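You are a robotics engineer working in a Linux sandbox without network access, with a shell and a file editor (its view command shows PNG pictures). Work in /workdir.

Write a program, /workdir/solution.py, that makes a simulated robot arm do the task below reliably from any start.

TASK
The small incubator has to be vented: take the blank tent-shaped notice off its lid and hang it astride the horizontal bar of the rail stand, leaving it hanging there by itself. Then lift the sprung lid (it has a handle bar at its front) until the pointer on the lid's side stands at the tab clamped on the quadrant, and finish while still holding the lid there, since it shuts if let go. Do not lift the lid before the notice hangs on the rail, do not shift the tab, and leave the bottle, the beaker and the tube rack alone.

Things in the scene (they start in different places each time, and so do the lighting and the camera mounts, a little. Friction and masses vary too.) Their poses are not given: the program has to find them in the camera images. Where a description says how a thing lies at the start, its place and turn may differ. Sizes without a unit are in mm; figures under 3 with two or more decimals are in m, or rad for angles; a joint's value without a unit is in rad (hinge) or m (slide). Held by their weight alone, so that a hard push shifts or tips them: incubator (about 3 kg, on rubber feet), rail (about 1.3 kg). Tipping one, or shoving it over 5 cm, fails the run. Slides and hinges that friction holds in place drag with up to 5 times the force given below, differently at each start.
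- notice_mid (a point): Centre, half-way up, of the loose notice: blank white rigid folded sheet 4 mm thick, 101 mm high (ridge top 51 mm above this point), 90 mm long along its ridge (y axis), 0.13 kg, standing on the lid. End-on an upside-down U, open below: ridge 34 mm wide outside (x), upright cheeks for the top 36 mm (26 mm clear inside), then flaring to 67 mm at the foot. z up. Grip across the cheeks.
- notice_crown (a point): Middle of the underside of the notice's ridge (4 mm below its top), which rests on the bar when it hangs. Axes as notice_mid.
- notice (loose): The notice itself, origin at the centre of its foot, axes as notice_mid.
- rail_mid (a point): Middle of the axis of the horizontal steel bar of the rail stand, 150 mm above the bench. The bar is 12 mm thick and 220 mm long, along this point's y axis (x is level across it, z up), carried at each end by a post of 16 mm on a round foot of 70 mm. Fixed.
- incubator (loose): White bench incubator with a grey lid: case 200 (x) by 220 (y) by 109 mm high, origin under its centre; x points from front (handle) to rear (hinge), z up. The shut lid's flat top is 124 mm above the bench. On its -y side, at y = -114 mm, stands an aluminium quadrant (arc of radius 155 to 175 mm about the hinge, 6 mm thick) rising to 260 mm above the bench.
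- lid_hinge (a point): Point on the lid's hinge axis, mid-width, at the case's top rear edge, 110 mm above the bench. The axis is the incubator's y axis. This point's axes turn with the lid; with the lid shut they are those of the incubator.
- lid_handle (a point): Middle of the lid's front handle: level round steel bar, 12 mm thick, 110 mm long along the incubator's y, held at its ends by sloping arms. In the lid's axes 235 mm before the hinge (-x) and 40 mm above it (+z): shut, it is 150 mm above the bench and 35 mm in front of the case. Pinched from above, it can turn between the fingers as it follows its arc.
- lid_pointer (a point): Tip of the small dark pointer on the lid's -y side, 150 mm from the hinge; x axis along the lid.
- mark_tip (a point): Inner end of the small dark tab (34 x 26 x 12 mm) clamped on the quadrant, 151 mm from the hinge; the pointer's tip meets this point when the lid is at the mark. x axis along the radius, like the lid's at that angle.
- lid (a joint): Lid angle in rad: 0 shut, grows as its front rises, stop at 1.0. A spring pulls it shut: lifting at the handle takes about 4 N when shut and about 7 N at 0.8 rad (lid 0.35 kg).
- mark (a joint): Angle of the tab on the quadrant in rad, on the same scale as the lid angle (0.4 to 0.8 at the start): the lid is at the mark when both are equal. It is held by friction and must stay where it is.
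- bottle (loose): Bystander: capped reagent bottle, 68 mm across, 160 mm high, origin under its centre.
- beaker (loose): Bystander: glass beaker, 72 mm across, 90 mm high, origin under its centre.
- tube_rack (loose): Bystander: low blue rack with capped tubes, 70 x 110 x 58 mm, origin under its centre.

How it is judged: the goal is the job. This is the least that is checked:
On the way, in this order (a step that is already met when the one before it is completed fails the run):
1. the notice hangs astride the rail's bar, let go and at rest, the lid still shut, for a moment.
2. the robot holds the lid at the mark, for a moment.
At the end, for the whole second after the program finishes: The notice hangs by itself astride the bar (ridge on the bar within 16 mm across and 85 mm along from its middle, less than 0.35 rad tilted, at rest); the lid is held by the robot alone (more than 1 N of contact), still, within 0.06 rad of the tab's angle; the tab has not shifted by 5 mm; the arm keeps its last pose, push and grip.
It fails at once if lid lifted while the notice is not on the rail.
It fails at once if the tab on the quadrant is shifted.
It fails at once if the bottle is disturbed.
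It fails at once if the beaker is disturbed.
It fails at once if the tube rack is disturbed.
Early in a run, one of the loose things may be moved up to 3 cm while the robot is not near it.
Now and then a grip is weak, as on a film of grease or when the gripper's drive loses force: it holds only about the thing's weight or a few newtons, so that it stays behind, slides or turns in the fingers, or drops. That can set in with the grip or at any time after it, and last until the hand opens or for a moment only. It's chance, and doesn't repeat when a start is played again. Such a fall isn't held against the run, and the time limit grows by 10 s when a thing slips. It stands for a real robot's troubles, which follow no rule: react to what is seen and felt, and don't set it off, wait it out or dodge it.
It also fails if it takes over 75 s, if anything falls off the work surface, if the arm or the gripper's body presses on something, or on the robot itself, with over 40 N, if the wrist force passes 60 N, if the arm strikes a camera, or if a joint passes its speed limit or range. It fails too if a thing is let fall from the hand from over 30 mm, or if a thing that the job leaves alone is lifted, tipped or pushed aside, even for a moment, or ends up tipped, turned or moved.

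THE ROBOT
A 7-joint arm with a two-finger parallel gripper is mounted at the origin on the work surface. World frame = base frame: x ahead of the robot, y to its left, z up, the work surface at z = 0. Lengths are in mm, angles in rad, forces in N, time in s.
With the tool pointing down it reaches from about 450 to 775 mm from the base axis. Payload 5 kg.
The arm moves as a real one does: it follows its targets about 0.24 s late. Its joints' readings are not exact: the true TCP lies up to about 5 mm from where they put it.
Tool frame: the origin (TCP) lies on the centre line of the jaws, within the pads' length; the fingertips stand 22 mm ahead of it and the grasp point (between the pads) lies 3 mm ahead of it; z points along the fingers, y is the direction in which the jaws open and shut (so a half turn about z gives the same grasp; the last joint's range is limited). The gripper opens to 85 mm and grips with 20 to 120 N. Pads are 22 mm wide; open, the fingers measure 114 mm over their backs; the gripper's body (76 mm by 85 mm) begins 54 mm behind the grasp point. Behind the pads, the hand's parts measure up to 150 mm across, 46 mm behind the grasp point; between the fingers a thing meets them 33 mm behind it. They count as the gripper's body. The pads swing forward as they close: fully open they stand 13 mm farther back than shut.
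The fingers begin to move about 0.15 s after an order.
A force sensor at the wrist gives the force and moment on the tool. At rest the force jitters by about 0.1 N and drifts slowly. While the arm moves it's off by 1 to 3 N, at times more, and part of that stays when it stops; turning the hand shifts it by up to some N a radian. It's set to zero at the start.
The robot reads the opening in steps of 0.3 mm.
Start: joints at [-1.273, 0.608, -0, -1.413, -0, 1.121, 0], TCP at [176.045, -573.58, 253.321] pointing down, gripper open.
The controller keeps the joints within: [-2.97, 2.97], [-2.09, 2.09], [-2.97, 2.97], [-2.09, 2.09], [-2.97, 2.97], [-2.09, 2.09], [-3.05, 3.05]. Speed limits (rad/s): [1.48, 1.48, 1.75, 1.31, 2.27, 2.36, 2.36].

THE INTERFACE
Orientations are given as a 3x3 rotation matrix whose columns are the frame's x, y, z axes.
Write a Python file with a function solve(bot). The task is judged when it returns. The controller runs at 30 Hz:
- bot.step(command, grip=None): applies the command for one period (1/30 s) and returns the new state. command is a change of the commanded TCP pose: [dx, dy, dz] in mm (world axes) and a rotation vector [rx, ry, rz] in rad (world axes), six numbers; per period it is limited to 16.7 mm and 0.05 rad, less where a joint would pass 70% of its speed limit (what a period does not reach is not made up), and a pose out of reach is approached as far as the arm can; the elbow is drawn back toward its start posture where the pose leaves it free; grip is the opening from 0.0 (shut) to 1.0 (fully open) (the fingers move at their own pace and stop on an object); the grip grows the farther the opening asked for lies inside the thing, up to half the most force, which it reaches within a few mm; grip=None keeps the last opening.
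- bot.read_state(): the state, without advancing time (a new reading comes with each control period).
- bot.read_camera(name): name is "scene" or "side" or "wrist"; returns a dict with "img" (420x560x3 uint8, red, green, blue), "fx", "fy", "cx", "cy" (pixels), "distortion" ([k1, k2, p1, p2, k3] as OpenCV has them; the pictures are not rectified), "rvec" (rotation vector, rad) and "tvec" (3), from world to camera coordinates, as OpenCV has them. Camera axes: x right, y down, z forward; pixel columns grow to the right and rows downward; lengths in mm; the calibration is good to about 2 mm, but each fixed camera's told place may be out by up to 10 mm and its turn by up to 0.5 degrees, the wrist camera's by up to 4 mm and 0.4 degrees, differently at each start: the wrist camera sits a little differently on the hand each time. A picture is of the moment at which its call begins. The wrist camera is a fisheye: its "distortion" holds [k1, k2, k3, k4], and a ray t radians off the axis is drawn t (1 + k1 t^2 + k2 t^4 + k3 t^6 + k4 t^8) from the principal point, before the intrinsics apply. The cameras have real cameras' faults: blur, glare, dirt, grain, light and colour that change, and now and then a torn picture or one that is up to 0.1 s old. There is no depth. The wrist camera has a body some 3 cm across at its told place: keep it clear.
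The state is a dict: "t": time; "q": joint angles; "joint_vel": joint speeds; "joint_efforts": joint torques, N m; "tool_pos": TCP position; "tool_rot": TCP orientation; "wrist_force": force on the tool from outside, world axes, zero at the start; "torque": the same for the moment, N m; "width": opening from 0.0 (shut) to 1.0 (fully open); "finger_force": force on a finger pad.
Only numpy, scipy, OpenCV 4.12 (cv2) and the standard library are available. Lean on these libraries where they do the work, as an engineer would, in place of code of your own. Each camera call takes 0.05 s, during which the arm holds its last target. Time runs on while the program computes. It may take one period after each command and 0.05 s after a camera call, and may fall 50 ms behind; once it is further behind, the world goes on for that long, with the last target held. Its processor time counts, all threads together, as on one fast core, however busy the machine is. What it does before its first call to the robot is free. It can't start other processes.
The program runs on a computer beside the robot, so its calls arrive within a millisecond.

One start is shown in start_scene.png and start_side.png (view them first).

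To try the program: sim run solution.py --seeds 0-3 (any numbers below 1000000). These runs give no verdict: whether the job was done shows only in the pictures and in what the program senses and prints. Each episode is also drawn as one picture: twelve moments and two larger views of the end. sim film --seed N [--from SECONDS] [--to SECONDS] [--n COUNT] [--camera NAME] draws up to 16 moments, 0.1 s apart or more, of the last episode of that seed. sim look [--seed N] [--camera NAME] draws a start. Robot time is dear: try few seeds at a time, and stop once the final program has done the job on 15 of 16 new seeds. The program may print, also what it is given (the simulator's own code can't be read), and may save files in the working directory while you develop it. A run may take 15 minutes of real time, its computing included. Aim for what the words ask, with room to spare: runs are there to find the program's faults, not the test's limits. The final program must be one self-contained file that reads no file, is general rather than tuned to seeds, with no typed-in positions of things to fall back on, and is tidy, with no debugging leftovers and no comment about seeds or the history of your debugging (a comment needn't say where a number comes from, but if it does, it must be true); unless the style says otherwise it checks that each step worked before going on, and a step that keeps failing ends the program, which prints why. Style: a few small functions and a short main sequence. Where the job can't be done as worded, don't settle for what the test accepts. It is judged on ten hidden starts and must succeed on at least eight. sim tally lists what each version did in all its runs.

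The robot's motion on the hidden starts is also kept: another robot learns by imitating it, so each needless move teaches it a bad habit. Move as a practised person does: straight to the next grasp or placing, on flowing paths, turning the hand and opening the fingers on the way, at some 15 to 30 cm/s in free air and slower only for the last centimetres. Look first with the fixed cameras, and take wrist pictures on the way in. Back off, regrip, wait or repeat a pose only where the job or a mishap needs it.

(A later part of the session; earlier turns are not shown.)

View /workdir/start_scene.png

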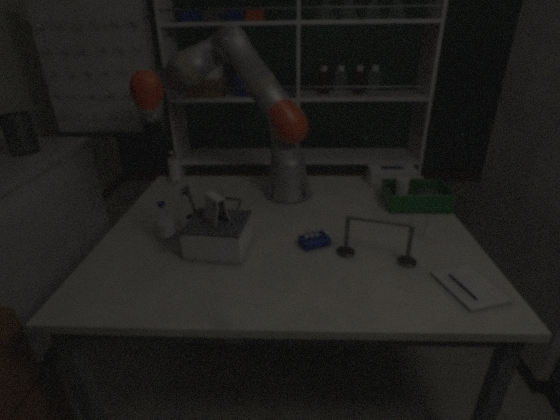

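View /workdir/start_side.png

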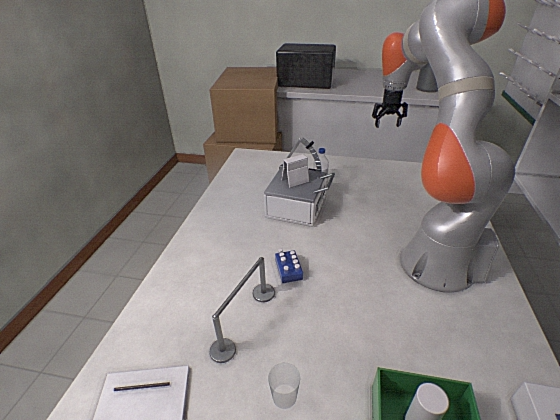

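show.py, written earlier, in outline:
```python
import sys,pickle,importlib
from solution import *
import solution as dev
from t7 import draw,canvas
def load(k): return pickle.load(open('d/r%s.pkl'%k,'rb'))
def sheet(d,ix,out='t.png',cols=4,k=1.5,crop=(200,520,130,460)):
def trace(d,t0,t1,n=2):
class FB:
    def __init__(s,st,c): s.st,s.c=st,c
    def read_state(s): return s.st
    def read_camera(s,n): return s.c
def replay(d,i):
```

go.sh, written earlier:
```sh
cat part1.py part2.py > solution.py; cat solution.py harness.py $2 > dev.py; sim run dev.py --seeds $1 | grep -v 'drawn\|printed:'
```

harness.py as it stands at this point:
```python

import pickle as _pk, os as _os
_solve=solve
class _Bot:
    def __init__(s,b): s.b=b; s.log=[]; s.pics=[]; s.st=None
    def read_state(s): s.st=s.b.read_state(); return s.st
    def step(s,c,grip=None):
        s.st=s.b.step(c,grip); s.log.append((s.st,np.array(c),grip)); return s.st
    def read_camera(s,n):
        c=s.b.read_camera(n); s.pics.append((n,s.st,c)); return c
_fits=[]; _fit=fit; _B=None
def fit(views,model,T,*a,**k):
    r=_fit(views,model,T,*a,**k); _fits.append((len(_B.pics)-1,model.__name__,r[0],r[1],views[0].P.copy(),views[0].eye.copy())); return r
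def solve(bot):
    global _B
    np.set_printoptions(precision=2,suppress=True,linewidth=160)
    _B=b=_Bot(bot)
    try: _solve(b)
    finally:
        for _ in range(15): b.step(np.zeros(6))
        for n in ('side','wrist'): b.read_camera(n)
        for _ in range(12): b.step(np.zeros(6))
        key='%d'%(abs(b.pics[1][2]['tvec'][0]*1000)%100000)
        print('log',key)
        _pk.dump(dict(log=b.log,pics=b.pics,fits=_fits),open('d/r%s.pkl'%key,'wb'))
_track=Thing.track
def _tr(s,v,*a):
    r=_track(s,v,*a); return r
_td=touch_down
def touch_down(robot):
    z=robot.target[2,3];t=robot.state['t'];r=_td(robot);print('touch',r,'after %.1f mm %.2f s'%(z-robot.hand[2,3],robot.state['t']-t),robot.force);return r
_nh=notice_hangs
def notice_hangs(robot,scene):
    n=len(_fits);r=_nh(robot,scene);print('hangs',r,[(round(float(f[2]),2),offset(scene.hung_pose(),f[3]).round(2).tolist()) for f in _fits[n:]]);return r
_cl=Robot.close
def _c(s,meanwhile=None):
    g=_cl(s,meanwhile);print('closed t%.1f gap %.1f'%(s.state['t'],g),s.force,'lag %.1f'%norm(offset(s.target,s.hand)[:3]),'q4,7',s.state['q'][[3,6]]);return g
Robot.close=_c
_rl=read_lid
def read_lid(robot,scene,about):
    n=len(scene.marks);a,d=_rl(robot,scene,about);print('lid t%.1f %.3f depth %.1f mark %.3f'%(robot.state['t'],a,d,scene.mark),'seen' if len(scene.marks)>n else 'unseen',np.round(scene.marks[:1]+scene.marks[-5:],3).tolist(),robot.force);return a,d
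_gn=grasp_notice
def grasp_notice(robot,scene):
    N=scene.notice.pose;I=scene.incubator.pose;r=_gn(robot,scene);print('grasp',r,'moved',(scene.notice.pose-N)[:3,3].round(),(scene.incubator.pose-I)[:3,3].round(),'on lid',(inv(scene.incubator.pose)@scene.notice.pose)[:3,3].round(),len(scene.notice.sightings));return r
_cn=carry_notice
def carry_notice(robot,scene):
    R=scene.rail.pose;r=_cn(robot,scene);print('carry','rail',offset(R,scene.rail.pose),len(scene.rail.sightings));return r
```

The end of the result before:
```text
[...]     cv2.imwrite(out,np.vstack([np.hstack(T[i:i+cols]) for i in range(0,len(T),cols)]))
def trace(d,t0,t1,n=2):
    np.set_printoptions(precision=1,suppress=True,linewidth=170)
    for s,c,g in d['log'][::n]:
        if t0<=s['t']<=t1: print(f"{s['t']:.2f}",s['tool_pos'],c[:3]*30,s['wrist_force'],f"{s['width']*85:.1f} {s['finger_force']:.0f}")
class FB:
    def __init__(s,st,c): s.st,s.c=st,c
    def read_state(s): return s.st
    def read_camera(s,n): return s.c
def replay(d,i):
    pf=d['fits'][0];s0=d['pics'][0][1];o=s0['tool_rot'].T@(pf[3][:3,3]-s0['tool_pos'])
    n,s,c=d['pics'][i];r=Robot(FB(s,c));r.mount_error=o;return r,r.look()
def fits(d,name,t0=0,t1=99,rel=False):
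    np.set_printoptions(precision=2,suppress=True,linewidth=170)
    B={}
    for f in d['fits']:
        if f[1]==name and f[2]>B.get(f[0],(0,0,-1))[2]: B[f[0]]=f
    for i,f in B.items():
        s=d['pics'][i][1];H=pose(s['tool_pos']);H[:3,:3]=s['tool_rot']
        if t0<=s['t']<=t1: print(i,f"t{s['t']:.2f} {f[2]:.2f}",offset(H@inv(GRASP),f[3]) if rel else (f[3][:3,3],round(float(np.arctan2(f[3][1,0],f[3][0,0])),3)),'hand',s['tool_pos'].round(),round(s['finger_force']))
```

```bash
cd /workdir && python3 - <<'E'
s=open('harness.py').read()
s=s.replace("_pk.dump(dict(log=b.log,pics=b.pics,fits=_fits),open('d/r%s.pkl'%key,'wb'))","_pk.dump(dict(log=b.log,pics=[(n,st,c if i<70 else None) for i,(n,st,c) in enumerate(b.pics)],fits=_fits),open('d/r%s.pkl'%key,'wb'))")
open('harness.py','w').write(s)
E
df -h . | tail -1; du -sh d; sh go.sh 208; sim tally | tail -1; sh go.sh 212; sim tally | tail -2
```

```text
/dev/vda        252G  3.4G   78G   5% /
849M	d
seed 208: ran (48.94 s, 0.59 s of it while the program computed)
  peaks (forces smoothed over 0.04 s; joint_speed as a share of its limit): {'wrist_N': 17.4, 'joint_speed': 0.28}
    closed t7.2 gap 33.0 [-1.33 -1.27  8.32] lag 0.6 q4,7 [-1.11  1.37]
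    grasp True moved [-1. -5.  1.] [-2. -5. -2.] on lid [ 21.  -0. 215.] 4
    standing the notice back for a new grip
    carry rail [0.  0.  0.8 0.  0.  0. ] 0
    hanging the notice did not work at 9.0 s
    closed t11.0 gap 33.0 [-1.21 -1.16  8.85] lag 0.6 q4,7 [-1.11  1.34]
    grasp True moved [0. 0. 1.] [-0. -0.  0.] on lid [ 21.   0. 214.] 4
    touch True after 15.2 mm 1.73 s [-3.75  1.62 15.32]
    carry rail [-7.55 -6.74 -0.07  0.    0.   -0.02] 7
    hangs True [(0.41, [0.13, 0.67, -1.8, 0.0, 0.01, -0.0])]
    the notice hangs on the rail
    closed t22.9 gap 10.1 [-4.33 -0.43  4.45] lag 0.4 q4,7 [-1.66  2.2 ]
    lid t25.4 0.660 depth 18.0 mark 0.772 seen [0.772, 0.768, 0.784, 0.772, 0.772, 0.708] [-7.62  0.46 -4.11]
    lowering the lid for a new grip
    holding the lid at the mark did not work at 28.0 s
    closed t30.0 gap 10.1 [-2.87  0.51  3.74] lag 0.3 q4,7 [-1.64  2.18]
    lid t32.5 0.669 depth 16.5 mark 0.772 seen [0.772, 0.784, 0.772, 0.772, 0.708, 0.72] [-7.54 -0.22 -4.08]
    lowering the lid for a new grip
    holding the lid at the mark did not work at 35.1 s
    closed t37.1 gap 10.1 [-5.76 -0.7   4.95] lag 0.5 q4,7 [-1.61  2.17]
    lid t39.6 0.651 depth 19.5 mark 0.772 unseen [0.772, 0.784, 0.772, 0.772, 0.708, 0.72] [-7.72  0.77 -3.82]
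    lowering the lid for a new grip
    holding the lid at the mark did not work at 42.2 s
    closed t44.1 gap 10.1 [-3.76 -0.71  4.66] lag 0.4 q4,7 [-1.58  2.16]
    lid t46.6 0.765 depth 2.3 mark 0.772 seen [0.772, 0.772, 0.708, 0.72, 0.776, 0.776] [-7.07  0.57 -4.35]
    the lid is held at 0.765 rad, the tab is at 0.772 rad
    log 37906
1 run
version 20, dev.py: 1 runs, on seeds 208; peak wrist force 17 N, highest fall 0 mm, largest shift of a thing to be left alone 28 mm
seed 212: ran (18.6 s, 0.58 s of it while the program computed)
  peaks (forces smoothed over 0.04 s; joint_speed as a share of its limit): {'wrist_N': 16.05, 'joint_speed': 0.28}
    closed t4.5 gap 33.0 [-2.3   0.75  8.53] lag 0.5 q4,7 [-1.64  0.65]
    grasp True moved [  6. -14.  -1.] [  4. -14.  -3.] on lid [-29. -14. 214.] 6
    touch True after 15.3 mm 1.77 s [-3.77 -1.57 18.34]
    carry rail [ 5.62 -1.84 -0.58  0.    0.    0.  ] 5
    hangs True [(0.4, [-0.26, 0.45, -1.92, 0.0, 0.0, -0.0])]
    the notice hangs on the rail
    closed t14.4 gap 10.3 [0.08 0.28 3.12] lag 0.3 q4,7 [-1.95  0.92]
    lid t16.2 0.480 depth 0.2 mark 0.488 seen [0.496, 0.492, 0.496, 0.464, 0.484, 0.488] [-1.4  -2.62 -8.7 ]
    the lid is held at 0.480 rad, the tab is at 0.488 rad
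    log 12539
1 run
version 19, solution.py as it stands: 17 runs, on seeds 115,200-215; peak wrist force 24 N, highest fall 0 mm, largest shift of a thing to be left alone 8 mm
version 20, dev.py: 2 runs, on seeds 208,212; peak wrist force 17 N, highest fall 0 mm, largest shift of a thing to be left alone 28 mm
```

```bash
cd /workdir && python3 - <<'E'
from show import *
d=load(37906)
trace(d,21.5,28.5,3)
fits(d,'incubator_edges')
print()
fits(d,'notice_edges',6,14,True)
trace(d,6.8,9,2)
E
sim film --seed 208 --from 22.8 --to 28.2 --n 12 --camera side
```

```text
21.52 [459.8 312.1 271.1] [ -34.8   28.6 -163.9] [-1.4  1.8 -1.1] 37.9 0
21.62 [454.5 316.9 258.4] [ -19.7   15.9 -168.1] [-0.7 -1.1  0.7] 37.9 0
21.77 [449.  321.6 238.3] [ -10.9   11.1 -169.3] [-1.4  0.2  1. ] 37.9 0
21.88 [446.8 323.5 225.3] [  -3.8    3.9 -169.9] [0.6 1.  1.3] 37.9 0
22.02 [444.8 325.3 204.8] [  -0.4   -0.2 -170. ] [-0.5 -0.3  1.7] 37.9 0
22.12 [444.3 325.9 191.6] [  -0.    -0.  -103.3] [-1.  -0.1 -0.6] 37.9 0
22.23 [443.9 326.1 177.8] [  0.   0. -90.] [ 0.  -0.  -0.6] 37.9 0
22.32 [443.7 326.2 165.8] [ -0.   -0.  -32.1] [ 1.5  0.3 -1. ] 37.9 0
22.43 [443.6 326.1 156.3] [0. 0. 0.] [ 0.2 -0.2 -0.2] 37.9 0
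22.52 [443.4 326.1 150.2] [0. 0. 0.] [-0.3 -0.2 -0.4] 37.9 0
22.62 [443.4 326.  147.1] [0. 0. 0.] [ 0.1 -0.2  0.2] 37.9 0
22.73 [443.4 326.  145.7] [0. 0. 0.] [ 0.2 -0.2  0.3] 27.3 0
22.82 [443.4 326.1 145. ] [0. 0. 0.] [ 0.1 -0.   0.6] 12.4 0
22.93 [443.2 326.1 144.8] [0. 0. 0.] [-4.3 -0.4  4.4] 10.1 58
23.02 [443.1 326.1 144.7] [ 1.   0.  16.1] [-4.7 -0.5  5.2] 10.1 58
23.12 [443.2 326.  144.9] [ 4.8  0.1 34.7] [-3.5 -0.5  2.5] 10.1 58
23.23 [443.4 326.  146.1] [10.1  0.2 52.2] [-1.6  0.3 -3.6] 10.1 58
23.32 [443.8 326.  148.7] [15.3  0.2 68.7] [-0.8  0.9 -4. ] 10.1 58
23.43 [444.7 326.  153. ] [21.6  0.3 83.3] [ 0.5  0.4 -4.6] 10.1 58
23.52 [445.9 326.  158.7] [28.3  0.5 95.9] [ 0.4 -0.2 -5.5] 10.1 58
23.62 [447.7 326.  166. ] [ 36.5   0.6 105.7] [-0.2  1.  -7.3] 10.1 58
23.73 [450.1 326.1 174.6] [ 44.8   1.  112.8] [-1.3  1.1 -7. ] 10.1 58
23.82 [453.3 326.2 184.3] [ 53.    1.1 117.1] [-4.2 -0.3 -7.2] 10.1 58
23.93 [457.2 326.3 194.8] [ 61.    1.  118.1] [-5.9 -0.6 -5.6] 10.1 58
24.02 [461.9 326.4 205.9] [ 68.1   1.2 116.1] [-7.6 -0.4 -4.9] 10.1 58
24.12 [467.4 326.6 217.4] [ 73.1   1.2 111.9] [-6.7 -0.4 -4. ] 10.1 58
24.23 [473.7 326.7 228.9] [ 76.8   1.2 104.7] [-7.7  0.4 -6.7] 10.1 58
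24.32 [480.6 326.8 240.1] [78.1  1.2 95.7] [-7.5 -0.2 -6.2] 10.1 58
24.43 [488.  327.  250.8] [76.7  1.3 85.1] [-5.   0.1 -6.1] 10.1 58
24.52 [495.6 327.1 260.7] [72.7  1.2 73.5] [-3.9  0.1 -7.8] 10.1 58
24.62 [503.2 327.2 269.8] [66.1  1.4 61.2] [-2.   0.5 -9. ] 10.1 58
24.73 [510.5 327.4 277.7] [58.4  1.3 47.2] [-4.6  0.7 -8.1] 10.1 58
24.82 [517.4 327.5 284.4] [46.8  1.2 35.1] [ -0.1   2.3 -12.1] 10.1 58
24.93 [523.4 327.6 290. ] [32.7  0.9 24.3] [ -1.5   2.3 -10.5] 10.1 58
25.02 [528.5 327.6 294.3] [19.1  1.  11.4] [ -1.7   3.2 -11.8] 10.1 58
25.12 [532.3 327.8 297.3] [ 4.   0.6 -0.1] [-5.8  1.7 -4.6] 10.1 58
25.23 [534.9 327.8 299.4] [ 0.1  0.2 -0.1] [-6.7  0.8 -5.8] 10.1 58
25.32 [536.3 327.8 300.4] [-0.  0.  0.] [-7.2  0.5 -4.7] 10.1 58
25.43 [537.  327.9 300.9] [0. 0. 0.] [-7.6  0.5 -4.1] 10.1 58
25.57 [537.3 327.9 301.1] [-12.6  -0.2 -11.5] [-7.7  0.2 -4.2] 10.1 58
25.68 [537.1 328.  301. ] [-26.9  -0.4 -25.5] [-7.9  0.8 -3.2] 10.1 59
25.77 [536.2 327.9 300.1] [-40.6  -0.6 -38.9] [-9.7  0.6  0.4] 10.1 59
25.88 [534.1 327.9 298.3] [-52.7  -0.8 -51.7] [-10.9  -0.8   3.2] 10.1 59
25.98 [530.8 327.9 295.2] [-61.6  -1.  -65. ] [-11.    0.1   2.7] 10.1 59
26.07 [526.4 327.8 290.8] [-67.6  -1.1 -77.6] [-11.1   0.2   4.5] 10.1 59
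26.18 [521.1 327.8 285.2] [-70.8  -1.1 -88.8] [-10.9  -1.1   5.6] 10.1 60
26.27 [515.  327.7 278.2] [-71.5  -1.1 -98. ] [-11.8  -1.    7.2] 10.1 60
26.38 [508.4 327.6 270.1] [ -69.1   -1.2 -105.2] [-12.1  -2.4   8.6] 10.1 60
26.48 [501.7 327.5 261.1] [ -64.6   -1.6 -109.5] [-15.8  -2.9   9.2] 10.1 60
26.57 [494.8 327.4 251.1] [ -58.6   -1.4 -110.4] [-12.4  -1.9   6.9] 10.1 61
26.68 [488.2 327.4 240.6] [ -50.7   -0.9 -108.2] [-14.9  -1.5   7.7] 10.1 61
26.77 [482.  327.3 229.9] [ -43.2   -0.7 -102.2] [-16.   -1.7   6.9] 10.1 61
26.88 [476.5 327.2 219.1] [-35.1  -0.6 -93. ] [-16.6   0.3   6.8] 10.1 62
26.98 [471.7 327.1 208.8] [-28.6  -0.5 -80.3] [-16.1   0.1   6.2] 10.1 62
27.07 [467.7 326.9 199.2] [-21.4  -0.3 -65.4] [-15.5   0.3   4.4] 10.1 62
27.18 [464.3 326.8 190.7] [-16.2  -0.2 -48. ] [-15.1   1.1   4.7] 10.1 62
27.27 [462.1 326.8 183.5] [ -5.9   0.  -30.2] [-9.3  0.3  0.5] 10.1 62
27.38 [460.2 326.7 177.9] [-4.5  0.  -9.7] [-7.9  1.   1.6] 10.1 62
27.48 [459.  326.7 174. ] [-2.  -0.   0.4] [-5.3  0.4 -0.5] 10.1 62
27.57 [458.3 326.7 171.8] [-1.   0.1  0.2] [-3.1  0.7  0.5] 10.1 62
27.68 [457.9 326.7 170.8] [-0.3 -0.   0.1] [-1.3  0.8 -0.1] 10.1 62
27.77 [457.8 326.7 170.3] [0. 0. 0.] [-0.2  0.9 -0.1] 10.1 62
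27.88 [457.7 326.6 170.1] [0. 0. 0.] [-3.5  1.1 -1.9] 11.3 11
27.98 [457.4 326.5 169.9] [0. 0. 0.] [0.1 0.2 0.5] 25.8 0
28.12 [457.5 326.5 169.9] [-2.5  0.1 33.2] [-0.   0.3  0.3] 37.9 0
28.23 [457.4 326.5 170.3] [ -9.9   0.2 133. ] [-0.5  0.3 -0.2] 37.9 0
28.38 [456.8 326.6 178. ] [-16.1  15.6 204. ] [-0.3 -0.4 -0.3] 37.9 0
28.48 [456.2 326.7 187. ] [-15.9  15.3 120.1] [0.9 0.3 0. ] 37.9 0
6 t4.62 0.03 (array([603.52, 335.77,   0.25]), 0.063) hand [667.  89. 315.] 0
7 t4.88 0.12 (array([578.5 , 325.06,  -1.92]), 0.062) hand [660. 148. 315.] 0
8 t5.12 0.20 (array([579.91, 326.26,  -1.15]), 0.045) hand [650. 202. 315.] 0
9 t5.38 0.23 (array([578.03, 334.39,  -1.94]), 0.03) hand [635. 254. 315.] 0
10 t5.62 0.39 (array([580.27, 329.91,  -2.8 ]), 0.027) hand [618. 298. 315.] 0
11 t5.88 0.48 (array([580.23, 328.51,  -2.06]), 0.019) hand [605. 325. 314.] 0
12 t6.12 0.48 (array([580.03, 328.43,  -2.19]), 0.02) hand [601. 331. 298.] 0
22 t9.26 0.45 (array([580.12, 328.17,  -2.  ]), 0.018) hand [601. 329. 299.] 0
23 t9.51 0.46 (array([580.03, 328.3 ,  -2.21]), 0.021) hand [601. 329. 300.] 0
24 t9.76 0.45 (array([580.17, 328.34,  -1.89]), 0.018) hand [601. 329. 299.] 0
25 t10.01 0.44 (array([579.93, 328.29,  -2.09]), 0.017) hand [601. 329. 281.] 0
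52 t20.62 0.20 (array([578.38, 326.32,  -2.91]), 0.038) hand [564. 172. 309.] 0
53 t20.88 0.34 (array([578.69, 328.93,  -2.5 ]), 0.025) hand [533. 223. 309.] 0
54 t21.12 0.41 (array([578.33, 329.58,  -1.99]), 0.025) hand [500. 266. 308.] 0
55 t21.38 0.53 (array([578.71, 327.74,  -2.6 ]), 0.014) hand [472. 300. 291.] 0
56 t21.62 0.57 (array([578.38, 328.46,  -3.37]), 0.016) hand [454. 317. 258.] 0
57 t21.88 0.53 (array([578.45, 328.24,  -2.77]), 0.018) hand [447. 324. 225.] 0
59 t28.04 0.30 (array([587.59, 329.95,  -2.79]), 0.025) hand [457. 327. 170.] 0
60 t28.29 0.31 (array([587.4 , 332.44,  -2.84]), 0.02) hand [457. 327. 172.] 0
61 t28.54 0.40 (array([587.3 , 332.2 ,  -3.31]), 0.018) hand [456. 327. 195.] 0
62 t28.79 0.45 (array([587.5 , 328.17,  -2.43]), 0.019) hand [453. 329. 215.] 0
63 t29.04 0.43 (array([587.48, 328.16,  -3.02]), 0.016) hand [452. 330. 204.] 0
65 t35.11 0.31 (array([595.04, 332.46,  -2.92]), 0.023) hand [465. 326. 168.] 0
66 t35.36 0.31 (array([595.49, 329.12,  -2.81]), 0.02) hand [465. 326. 171.] 0
67 t35.61 0.38 (array([595.67, 331.94,  -4.12]), 0.016) hand [463. 327. 194.] 0
68 t35.86 0.47 (array([595.62, 328.41,  -3.23]), 0.017) hand [461. 327. 216.] 0
69 t36.11 0.44 (array([595.7 , 328.22,  -3.35]), 0.013) hand [460. 328. 208.] 0
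71 t42.17 0.32 (array([605.71, 332.7 ,  -2.77]), 0.024) hand [476. 327. 171.] 0
72 t42.42 0.33 (array([605.82, 329.93,  -2.92]), 0.022) hand [476. 327. 173.] 0
73 t42.67 0.40 (array([605.75, 327.95,  -3.15]), 0.02) hand [474. 327. 196.] 0
74 t42.92 0.44 (array([605.94, 328.29,  -2.85]), 0.017) hand [471. 327. 215.] 0
75 t43.17 0.43 (array([605.89, 327.99,  -2.81]), 0.015) hand [471. 327. 204.] 0

12 t6.12 0.65 [ -1.66  -2.23 -85.73   0.     0.    -0.01] hand [601. 331. 298.] 0
18 t7.22 0.33 [ 0.11  0.53 -2.2   0.02 -0.    0.  ] hand [601. 329. 213.] 61
19 t7.47 0.32 [ 0.07  0.56 -4.23  0.02 -0.    0.  ] hand [601. 328. 215.] 9
20 t7.79 0.30 [ -0.09   0.14 -30.     0.     0.    -0.  ] hand [601. 329. 243.] 7
21 t9.01 0.65 [ -0.12   0.59 -86.35   0.     0.    -0.  ] hand [601. 328. 298.] 0
22 t9.26 0.65 [ -0.06  -0.18 -86.94   0.    -0.     0.  ] hand [601. 329. 299.] 0
23 t9.51 0.63 [  0.28  -0.16 -87.03   0.    -0.     0.  ] hand [601. 329. 300.] 0
24 t9.76 0.63 [  0.12   0.52 -86.23   0.     0.    -0.  ] hand [601. 329. 299.] 0
25 t10.01 0.52 [ -0.58   0.89 -70.25   0.     0.     0.  ] hand [601. 329. 281.] 0
31 t10.97 0.33 [ 0.13  0.05 -2.4   0.02 -0.   -0.  ] hand [601. 329. 213.] 61
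32 t11.22 0.33 [ 0.11 -0.02 -2.17  0.02 -0.   -0.  ] hand [601. 329. 215.] 60
33 t11.47 0.35 [-0.18  0.12 -1.18  0.   -0.    0.  ] hand [601. 329. 239.] 60
34 t11.72 0.37 [-0.1   0.48 -1.59  0.01  0.   -0.  ] hand [601. 329. 279.] 60
35 t11.97 0.35 [-0.11  0.64 -2.63 -0.   -0.    0.  ] hand [601. 329. 323.] 60
36 t12.22 0.36 [-0.21  0.27 -1.81 -0.    0.   -0.  ] hand [602. 327. 365.] 60
37 t12.47 0.35 [-0.06  0.31 -1.84 -0.   -0.   -0.  ] hand [612. 308. 391.] 60
38 t12.72 0.33 [-0.12  0.16 -2.07 -0.01  0.    0.  ] hand [629. 267. 397.] 60
39 t12.97 0.32 [-0.12  0.32 -1.93 -0.   -0.   -0.  ] hand [646. 217. 397.] 60
40 t13.22 0.31 [-0.18  0.44 -1.91 -0.01 -0.   -0.  ] hand [660. 165. 396.] 60
41 t13.47 0.35 [-0.07  0.64 -1.87 -0.   -0.   -0.  ] hand [669. 113. 389.] 60
42 t13.72 0.34 [-0.06  0.8  -2.26 -0.01 -0.   -0.  ] hand [674.  61. 375.] 60
43 t13.97 0.34 [ 0.08  0.24 -0.25 -0.01  0.   -0.  ] hand [675.   9. 360.] 60
6.81 [601.4 328.6 219.8] [0. 0. 0.] [ 0.6  0.6 -0.7] 58.0 0
7.12 [601.4 328.5 213.4] [0. 0. 0.] [0.6 0.1 0.2] 34.8 0
7.19 [601.4 328.6 213.4] [0. 0. 0.] [-1.1 -1.2  7.5] 33.0 61
7.31 [601.5 328.6 213.3] [ 0.   0.  33.3] [-1.6 -1.4  9.8] 33.0 61
7.38 [601.4 328.5 213.3] [  0.   0. 100.] [-0.4 -0.8  4.8] 33.0 61
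7.44 [601.3 328.5 214. ] [  0.    0.  166.7] [-0.1 -0.3 -2. ] 33.8 12
7.56 [601.3 328.5 220.8] [  0.    0.  166.7] [-0.7 -0.1 -0.6] 33.8 7
7.62 [601.4 328.6 226.5] [ -0.7  -0.6 108. ] [ 0.4 -0.9 -0.9] 33.8 6
7.69 [601.4 328.6 232.9] [-0.5 -0.4 71.2] [ 1.2 -1.1 -1.1] 33.8 4
7.76 [601.5 328.5 239.5] [-0.1 -0.1 20.2] [ 1.7 -0.3 -0.6] 33.5 7
7.88 [601.5 328.5 248.9] [  0.    0.  -23.2] [1.4 0.9 0.2] 22.4 0
7.94 [601.5 328.6 252.2] [0. 0. 0.] [0.7 0.3 0.2] 11.9 0
8.01 [601.4 328.5 254.1] [0. 0. 0.] [0.4 0.1 0. ] 1.3 0
8.07 [601.4 328.5 255.2] [0. 0. 0.] [ 0.5 -0.3  0.3] 6.4 0
8.14 [601.4 328.5 255.8] [0. 0. 0.] [ 0.7 -0.1  0.4] 16.2 0
8.21 [601.3 328.5 256.2] [0. 0. 0.] [ 0.7 -0.1  0.2] 26.0 0
8.28 [601.3 328.5 256.4] [ 0.   0.  66.7] [ 0.8 -0.1  0.1] 36.1 0
8.34 [601.3 328.4 257. ] [  0.    0.  133.3] [ 0.5 -0.4 -0.4] 45.9 0
8.41 [601.2 328.4 258.9] [  0.   0. 200.] [ 0.6  0.  -1.4] 55.7 0
8.47 [601.2 328.4 263.3] [  0.    0.  194.7] [ 1.4 -0.4 -1.8] 58.0 0
8.54 [601.4 328.4 270.7] [0. 0. 0.] [ 0.7 -0.3 -0.5] 58.0 0
8.61 [601.5 328.5 279.4] [0. 0. 0.] [ 0.6 -0.9  1. ] 58.0 0
8.68 [601.5 328.6 286.5] [0. 0. 0.] [ 0.2 -0.3  1. ] 58.0 0
8.74 [601.6 328.5 291.3] [0. 0. 0.] [ 0.1  0.  -0. ] 58.0 0
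8.81 [601.5 328.5 294.3] [0. 0. 0.] [0.7 0.4 0.7] 58.0 0
8.88 [601.4 328.5 296.3] [0. 0. 0.] [0.7 0.5 0.5] 58.0 0
8.94 [601.4 328.5 297.3] [0. 0. 0.] [0.2 0.4 0.2] 58.0 0
picture: /workdir/pics/part_5_208.png
```

View /workdir/pics/part_5_208.png

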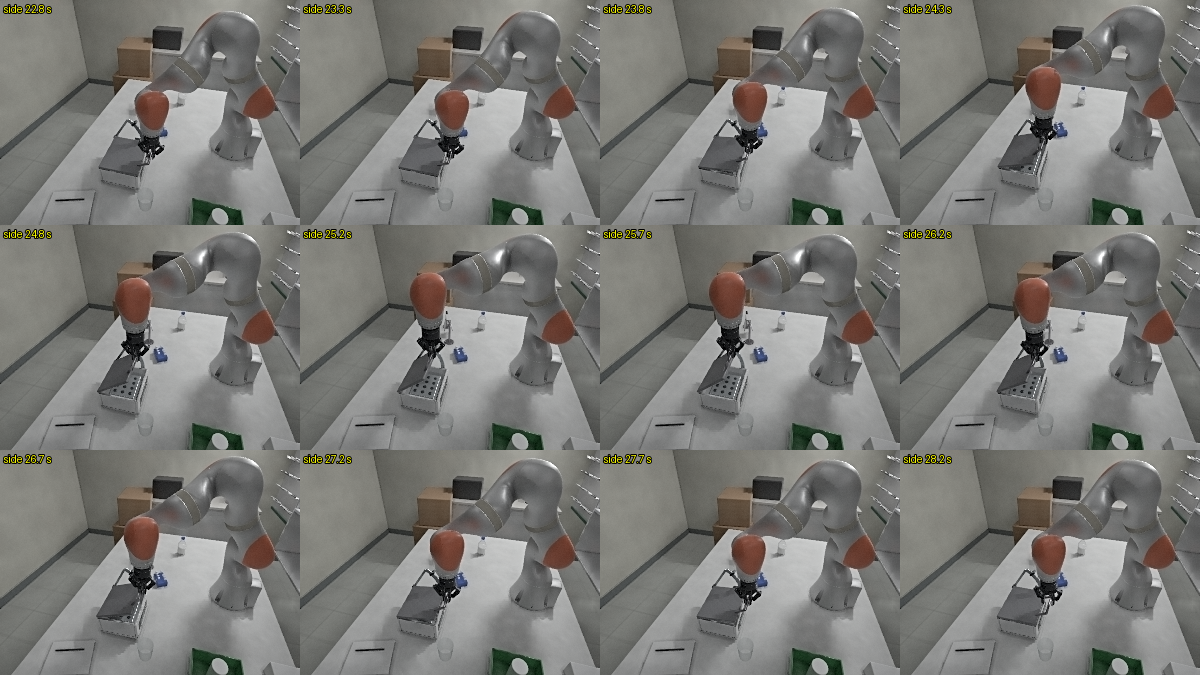

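```bash
cd /workdir && cat > t20.py <<'E'
from show import *
import glob
np.set_printoptions(precision=2,suppress=True,linewidth=200)
def case(d,i):
    r,view=replay(d,i)
    B={}
    for f in d['fits']:
        if f[1]=='incubator_edges' and f[0]<i and f[2]>B.get(f[0],(0,0,-1))[2]: B[f[0]]=f
    S=[f[3] for f in B.values() if f[2]>.26][-3:]
    box=S[-1]@poses(np.median([[offset(S[-1],s)] for s in S],0))[0]
    return r,view,box
def scan(r,view,box,angles):
    hand=r.hand
    bars = np.array([handle_at(box, angle) for angle in angles])
    depths = (bars[:, 2] - hand[2, 3]) / hand[2, 2]
    shifts = (hand[:3, 3] + np.outer(depths, hand[:3, 2]) - bars) @ box[:3, 0]
    lids = np.array([box @ pose(HINGE + shift * X, angle * Y) for shift, angle in zip(shifts, angles)])
    return depths,shifts,lids,view.score(view.edges(lid_edges, lids[len(lids) // 2]), lids, 0)
if __name__=='__main__':
    d=load(37906);ims=[]
    for i in (58,64):
        r,v,box=case(d,i);A=np.arange(.64,.83,.006);dp,sh,L,sc=scan(r,v,box,A)
        print(np.c_[A,dp,sh,sc].T)
        c=d['pics'][i][2];K,m=rectifier(c['fx'],c['fy'],c['cx'],c['cy'],*c['distortion']);im=cv2.remap(c['img'][...,::-1],*m,1)
        im=cv2.resize(im,None,fx=2,fy=2)
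        for T,col in((L[3],(0,0,255)),(L[21],(0,255,0))):
            for p in v.pixels(T,v.edges(lid_edges,T)[:,:3]): cv2.circle(im,tuple(int(2*x) for x in p),2,col,-1)
        ims.append(im[:,250:1200])
    cv2.imwrite('t.png',np.hstack(ims))
E
python3 t20.py; ls d | wc -l
```

View /workdir/t.png

```text
[[  0.64   0.65   0.65   0.66   0.66   0.67   0.68   0.68   0.69   0.69   0.7    0.71   0.71   0.72   0.72   0.73   0.74   0.74   0.75   0.75   0.76   0.77   0.77   0.78   0.78   0.79   0.8    0.8
    0.81   0.81   0.82   0.83]
 [ 21.22  20.23  19.26  18.28  17.32  16.36  15.41  14.46  13.52  12.59  11.66  10.74   9.82   8.92   8.02   7.12   6.24   5.35   4.48   3.61   2.75   1.9    1.05   0.22  -0.62  -1.44  -2.26  -3.07
   -3.88  -4.67  -5.46  -6.25]
 [ 23.06  22.02  20.98  19.93  18.88  17.82  16.76  15.69  14.61  13.53  12.44  11.35  10.25   9.15   8.04   6.92   5.8    4.68   3.55   2.41   1.27   0.12  -1.03  -2.18  -3.34  -4.51  -5.68  -6.86
   -8.04  -9.22 -10.41 -11.61]
 [  0.15   0.15   0.16   0.16   0.16   0.15   0.15   0.15   0.16   0.16   0.15   0.13   0.1    0.06   0.02  -0.03  -0.07  -0.09  -0.06   0.     0.1    0.15   0.1    0.02  -0.05  -0.07  -0.06  -0.01
    0.03   0.05   0.06   0.06]]
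[[  0.64   0.65   0.65   0.66   0.66   0.67   0.68   0.68   0.69   0.69   0.7    0.71   0.71   0.72   0.72   0.73   0.74   0.74   0.75   0.75   0.76   0.77   0.77   0.78   0.78   0.79   0.8    0.8
    0.81   0.81   0.82   0.83]
 [ 21.23  20.24  19.27  18.29  17.33  16.37  15.42  14.47  13.53  12.6   11.67  10.75   9.83   8.93   8.03   7.13   6.25   5.36   4.49   3.62   2.76   1.91   1.06   0.22  -0.61  -1.43  -2.25  -3.06
   -3.87  -4.66  -5.45  -6.24]
 [ 23.13  22.09  21.05  20.    18.95  17.89  16.83  15.76  14.68  13.6   12.51  11.42  10.32   9.22   8.11   7.     5.88   4.75   3.62   2.48   1.34   0.2   -0.95  -2.11  -3.27  -4.44  -5.61  -6.79
   -7.97  -9.15 -10.34 -11.54]
 [  0.14   0.15   0.16   0.17   0.18   0.18   0.17   0.16   0.15   0.14   0.13   0.12   0.09   0.04  -0.01  -0.06  -0.1   -0.1   -0.05   0.02   0.11   0.16   0.1    0.01  -0.05  -0.09  -0.05   0.01
    0.07   0.09   0.09   0.1 ]]
39
```

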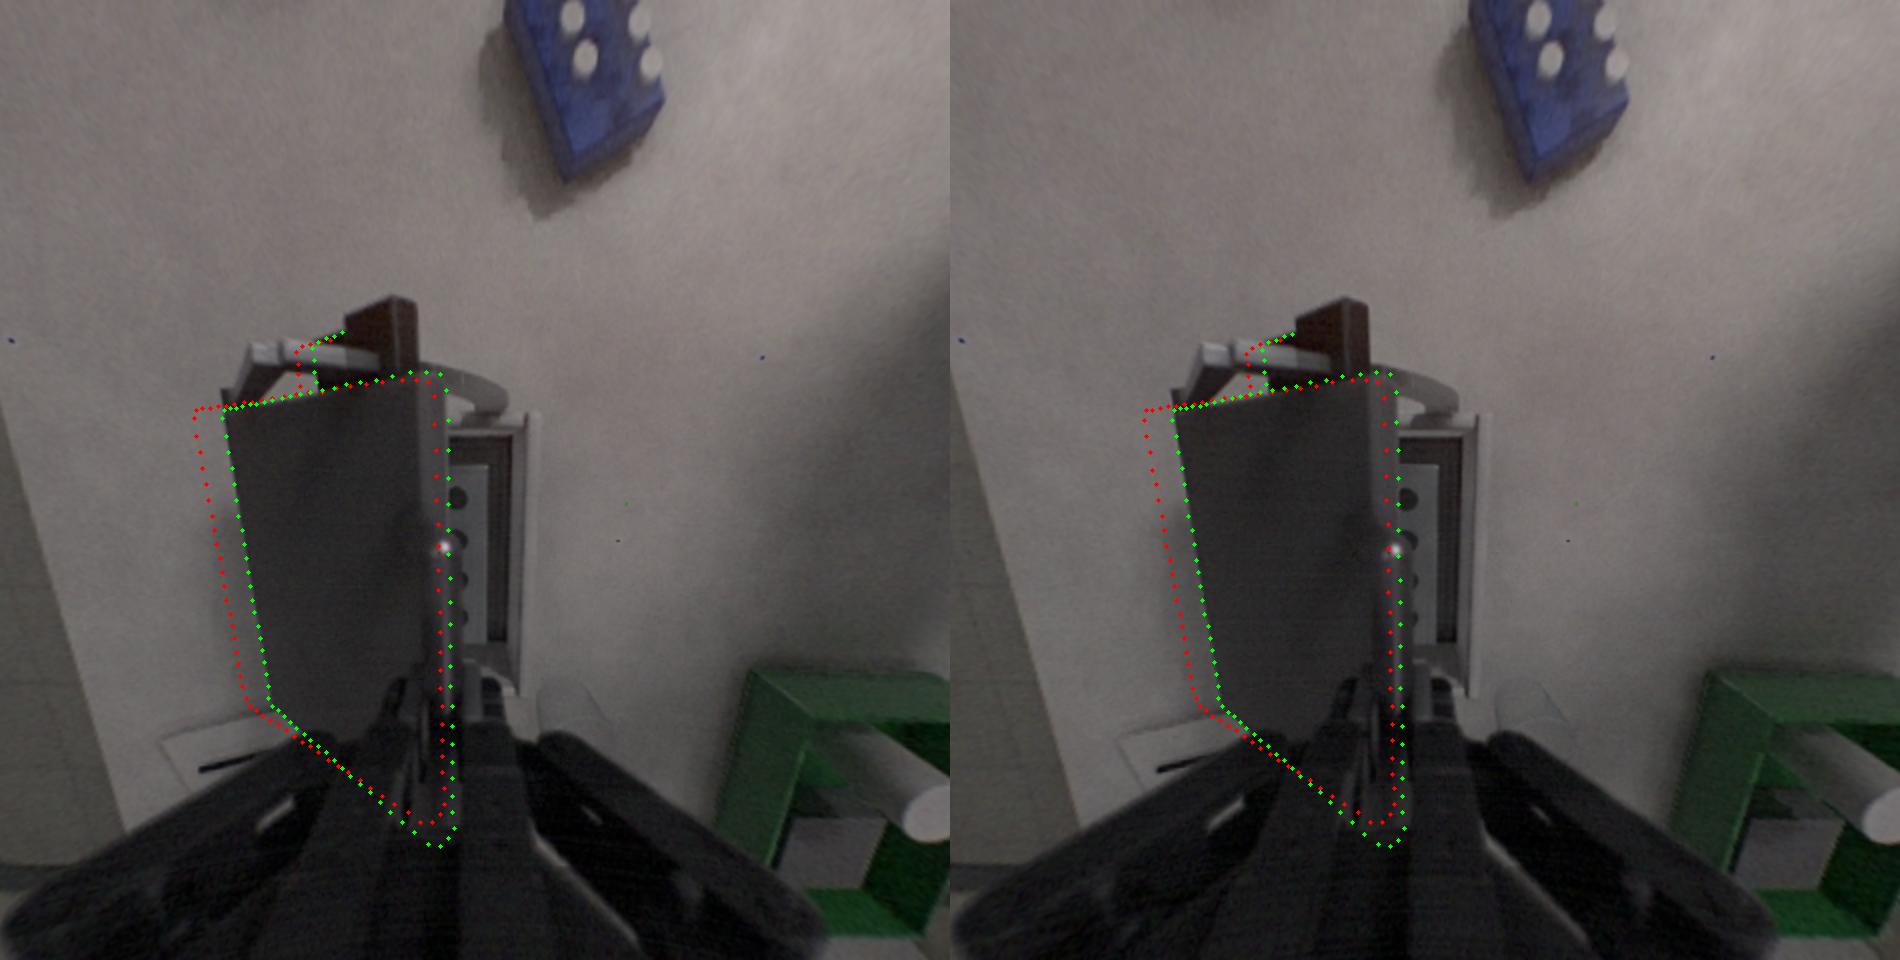

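```bash
cd /workdir && cat > t21.py <<'E'
from t20 import *
def rear(eye):
    e=lid_edges(eye); return e[e[:,0]>-150]
for f in sorted(glob.glob('d/r*.pkl')):
    try: d=pickle.load(open(f,'rb'))
    except Exception: continue
    if 'fits' not in d or not d['fits'] or d['fits'][0][1]!='pad_edges': continue
    for i,(n,s,c) in enumerate(d['pics']):
        if n=='wrist' and c is not None and 8<s['width']*85<13 and s['tool_pos'][2]>200 and s['finger_force']>20:
            try: r,v,box=case(d,i)
            except Exception as e: continue
            A=np.arange(.2,.95,.003);dp,sh,L,sc=scan(r,v,box,A);k=abs(dp-1).argmin()
            A=A[k]+np.arange(-.13,.06,.003);dp,sh,L,sc=scan(r,v,box,A)
            s2=v.score(v.edges(rear,L[len(L)//2]),L,0);b=s2.argmax();o=sc.argmax()
            far=abs(A-A[b])>.03
            print(f[2:9],i,'%.2f'%A[b],'old %.2f sh %.1f runner %.2f'%(sc[o],sh[o],sc[abs(A-A[o])>.03].max()),'| new %.2f sh %.1f dp %.1f runner %.2f'%(s2[b],sh[b],dp[b],s2[far].max()))
E
python3 t21.py
```

```text
r12509. 39 0.81 old 0.27 sh 1.1 runner 0.22 | new 0.49 sh 1.1 dp 2.8 runner 0.24
r12509. 41 0.81 old 0.25 sh 1.0 runner 0.22 | new 0.48 sh 1.0 dp 2.7 runner 0.24
r12539. 38 0.48 old 0.30 sh -0.0 runner 0.11 | new 0.53 sh -0.0 dp -0.0 runner 0.11
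r12539. 40 0.48 old 0.31 sh 0.0 runner 0.11 | new 0.52 sh 0.0 dp -0.1 runner 0.10
r12699. 38 0.44 old 0.31 sh -0.1 runner 0.17 | new 0.51 sh -0.1 dp 0.3 runner 0.15
r12699. 40 0.44 old 0.31 sh 0.4 runner 0.18 | new 0.51 sh 0.4 dp 0.9 runner 0.15
r17917. 65 0.76 old 0.18 sh 1.1 runner 0.16 | new 0.54 sh 1.1 dp 2.8 runner 0.29
r17917. 67 0.76 old 0.19 sh 1.1 runner 0.15 | new 0.53 sh 1.1 dp 2.7 runner 0.29
r18051. 37 0.47 old 0.23 sh 15.7 runner 0.22 | new 0.50 sh 1.3 dp 2.6 runner 0.22
r18051. 39 0.47 old 0.23 sh 14.7 runner 0.20 | new 0.49 sh 1.3 dp 2.6 runner 0.21
r23405. 38 0.78 old 0.23 sh 0.1 runner 0.14 | new 0.51 sh 0.1 dp 1.7 runner 0.20
r23405. 40 0.78 old 0.23 sh 0.7 runner 0.14 | new 0.51 sh 0.7 dp 2.1 runner 0.21
r23429. 37 0.57 old 0.33 sh -0.2 runner 0.16 | new 0.52 sh -0.2 dp 1.0 runner 0.15
r23429. 39 0.57 old 0.32 sh -0.1 runner 0.14 | new 0.51 sh -0.1 dp 0.9 runner 0.13
r23621. 41 0.58 old 0.30 sh 0.3 runner 0.13 | new 0.51 sh 0.8 dp 1.9 runner 0.17
r23621. 43 0.58 old 0.30 sh 0.8 runner 0.15 | new 0.51 sh 0.8 dp 1.8 runner 0.18
r24796. 33 0.58 old 0.33 sh 2.2 runner 0.13 | new 0.53 sh 1.7 dp 5.9 runner 0.15
r24796. 34 0.62 old 0.33 sh 0.0 runner 0.18 | new 0.54 sh -0.5 dp 6.5 runner 0.17
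r24796. 36 0.62 old 0.33 sh -0.2 runner 0.18 | new 0.54 sh -0.2 dp 6.5 runner 0.16
r26847. 35 0.55 old 0.24 sh -0.2 runner 0.14 | new 0.49 sh -0.2 dp 0.4 runner 0.11
r26847. 37 0.55 old 0.25 sh -0.2 runner 0.15 | new 0.49 sh -0.2 dp 0.3 runner 0.11
r28410. 37 0.67 old 0.39 sh 0.9 runner 0.21 | new 0.56 sh 0.9 dp 2.5 runner 0.25
r28410. 39 0.67 old 0.39 sh 0.9 runner 0.22 | new 0.56 sh 0.9 dp 2.5 runner 0.25
r30072. 53 0.55 old 0.25 sh 0.6 runner 0.16 | new 0.40 sh 0.6 dp 1.7 runner 0.16
r30072. 55 0.55 old 0.21 sh 0.5 runner 0.16 | new 0.38 sh 0.5 dp 1.6 runner 0.13
r31267. 65 0.57 old 0.32 sh 0.2 runner 0.11 | new 0.53 sh 0.2 dp 0.9 runner 0.10
r31267. 67 0.57 old 0.33 sh 0.3 runner 0.11 | new 0.54 sh 0.3 dp 0.9 runner 0.11
r32104. 56 0.40 old 0.31 sh -0.3 runner 0.16 | new 0.49 sh -0.3 dp -0.3 runner 0.21
r32104. 58 0.40 old 0.32 sh -0.2 runner 0.17 | new 0.52 sh -0.2 dp -0.3 runner 0.23
r35521. 37 0.40 old 0.25 sh 0.0 runner 0.10 | new 0.43 sh -0.4 dp -1.1 runner 0.10
r35521. 39 0.40 old 0.24 sh -0.7 runner 0.09 | new 0.44 sh -0.7 dp -1.7 runner 0.12
r37906. 58 0.77 old 0.16 sh 19.4 runner 0.16 | new 0.51 sh 0.1 dp 1.9 runner 0.17
r37906. 64 0.77 old 0.18 sh 18.4 runner 0.16 | new 0.52 sh 0.2 dp 1.9 runner 0.17
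r48254. 48 0.58 old 0.33 sh 0.5 runner 0.28 | new 0.51 sh 0.5 dp 1.4 runner 0.27
r48254. 50 0.58 old 0.32 sh 1.0 runner 0.27 | new 0.50 sh 1.0 dp 1.8 runner 0.26
r48318. 41 0.72 old 0.19 sh 4.2 runner 0.13 | new 0.54 sh 4.2 dp 0.9 runner 0.17
r48318. 43 0.72 old 0.19 sh 4.3 runner 0.12 | new 0.54 sh 4.3 dp 1.0 runner 0.16
r48982. 34 0.45 old 0.30 sh 0.2 runner 0.12 | new 0.50 sh -0.2 dp 0.1 runner 0.12
r48982. 36 0.45 old 0.31 sh 0.3 runner 0.13 | new 0.49 sh -0.1 dp 0.1 runner 0.11
r49337. 40 0.51 old 0.30 sh 0.1 runner 0.24 | new 0.49 sh -0.3 dp 0.3 runner 0.26
r49337. 42 0.51 old 0.29 sh -0.2 runner 0.24 | new 0.49 sh -0.2 dp 0.2 runner 0.26
r49413. 33 0.51 old 0.35 sh 1.7 runner 0.14 | new 0.44 sh 1.7 dp -0.1 runner 0.10
r49413. 35 0.51 old 0.35 sh 2.2 runner 0.12 | new 0.43 sh 1.7 dp 0.0 runner 0.10
r57635. 53 0.73 old 0.28 sh 1.0 runner 0.04 | new 0.54 sh 1.0 dp 2.7 runner 0.14
r57635. 55 0.74 old 0.27 sh 1.0 runner 0.04 | new 0.55 sh 0.4 dp 2.2 runner 0.13
r6004.p 38 0.39 old 0.32 sh 0.0 runner 0.13 | new 0.48 sh 0.0 dp 0.0 runner 0.16
r6004.p 40 0.39 old 0.31 sh 0.1 runner 0.12 | new 0.47 sh 0.1 dp 0.0 runner 0.14
r9353.p 36 0.76 old 0.29 sh 1.3 runner 0.05 | new 0.52 sh 1.3 dp 2.9 runner 0.21
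r9353.p 38 0.77 old 0.29 sh 1.2 runner 0.03 | new 0.51 sh 1.2 dp 2.8 runner 0.17
```

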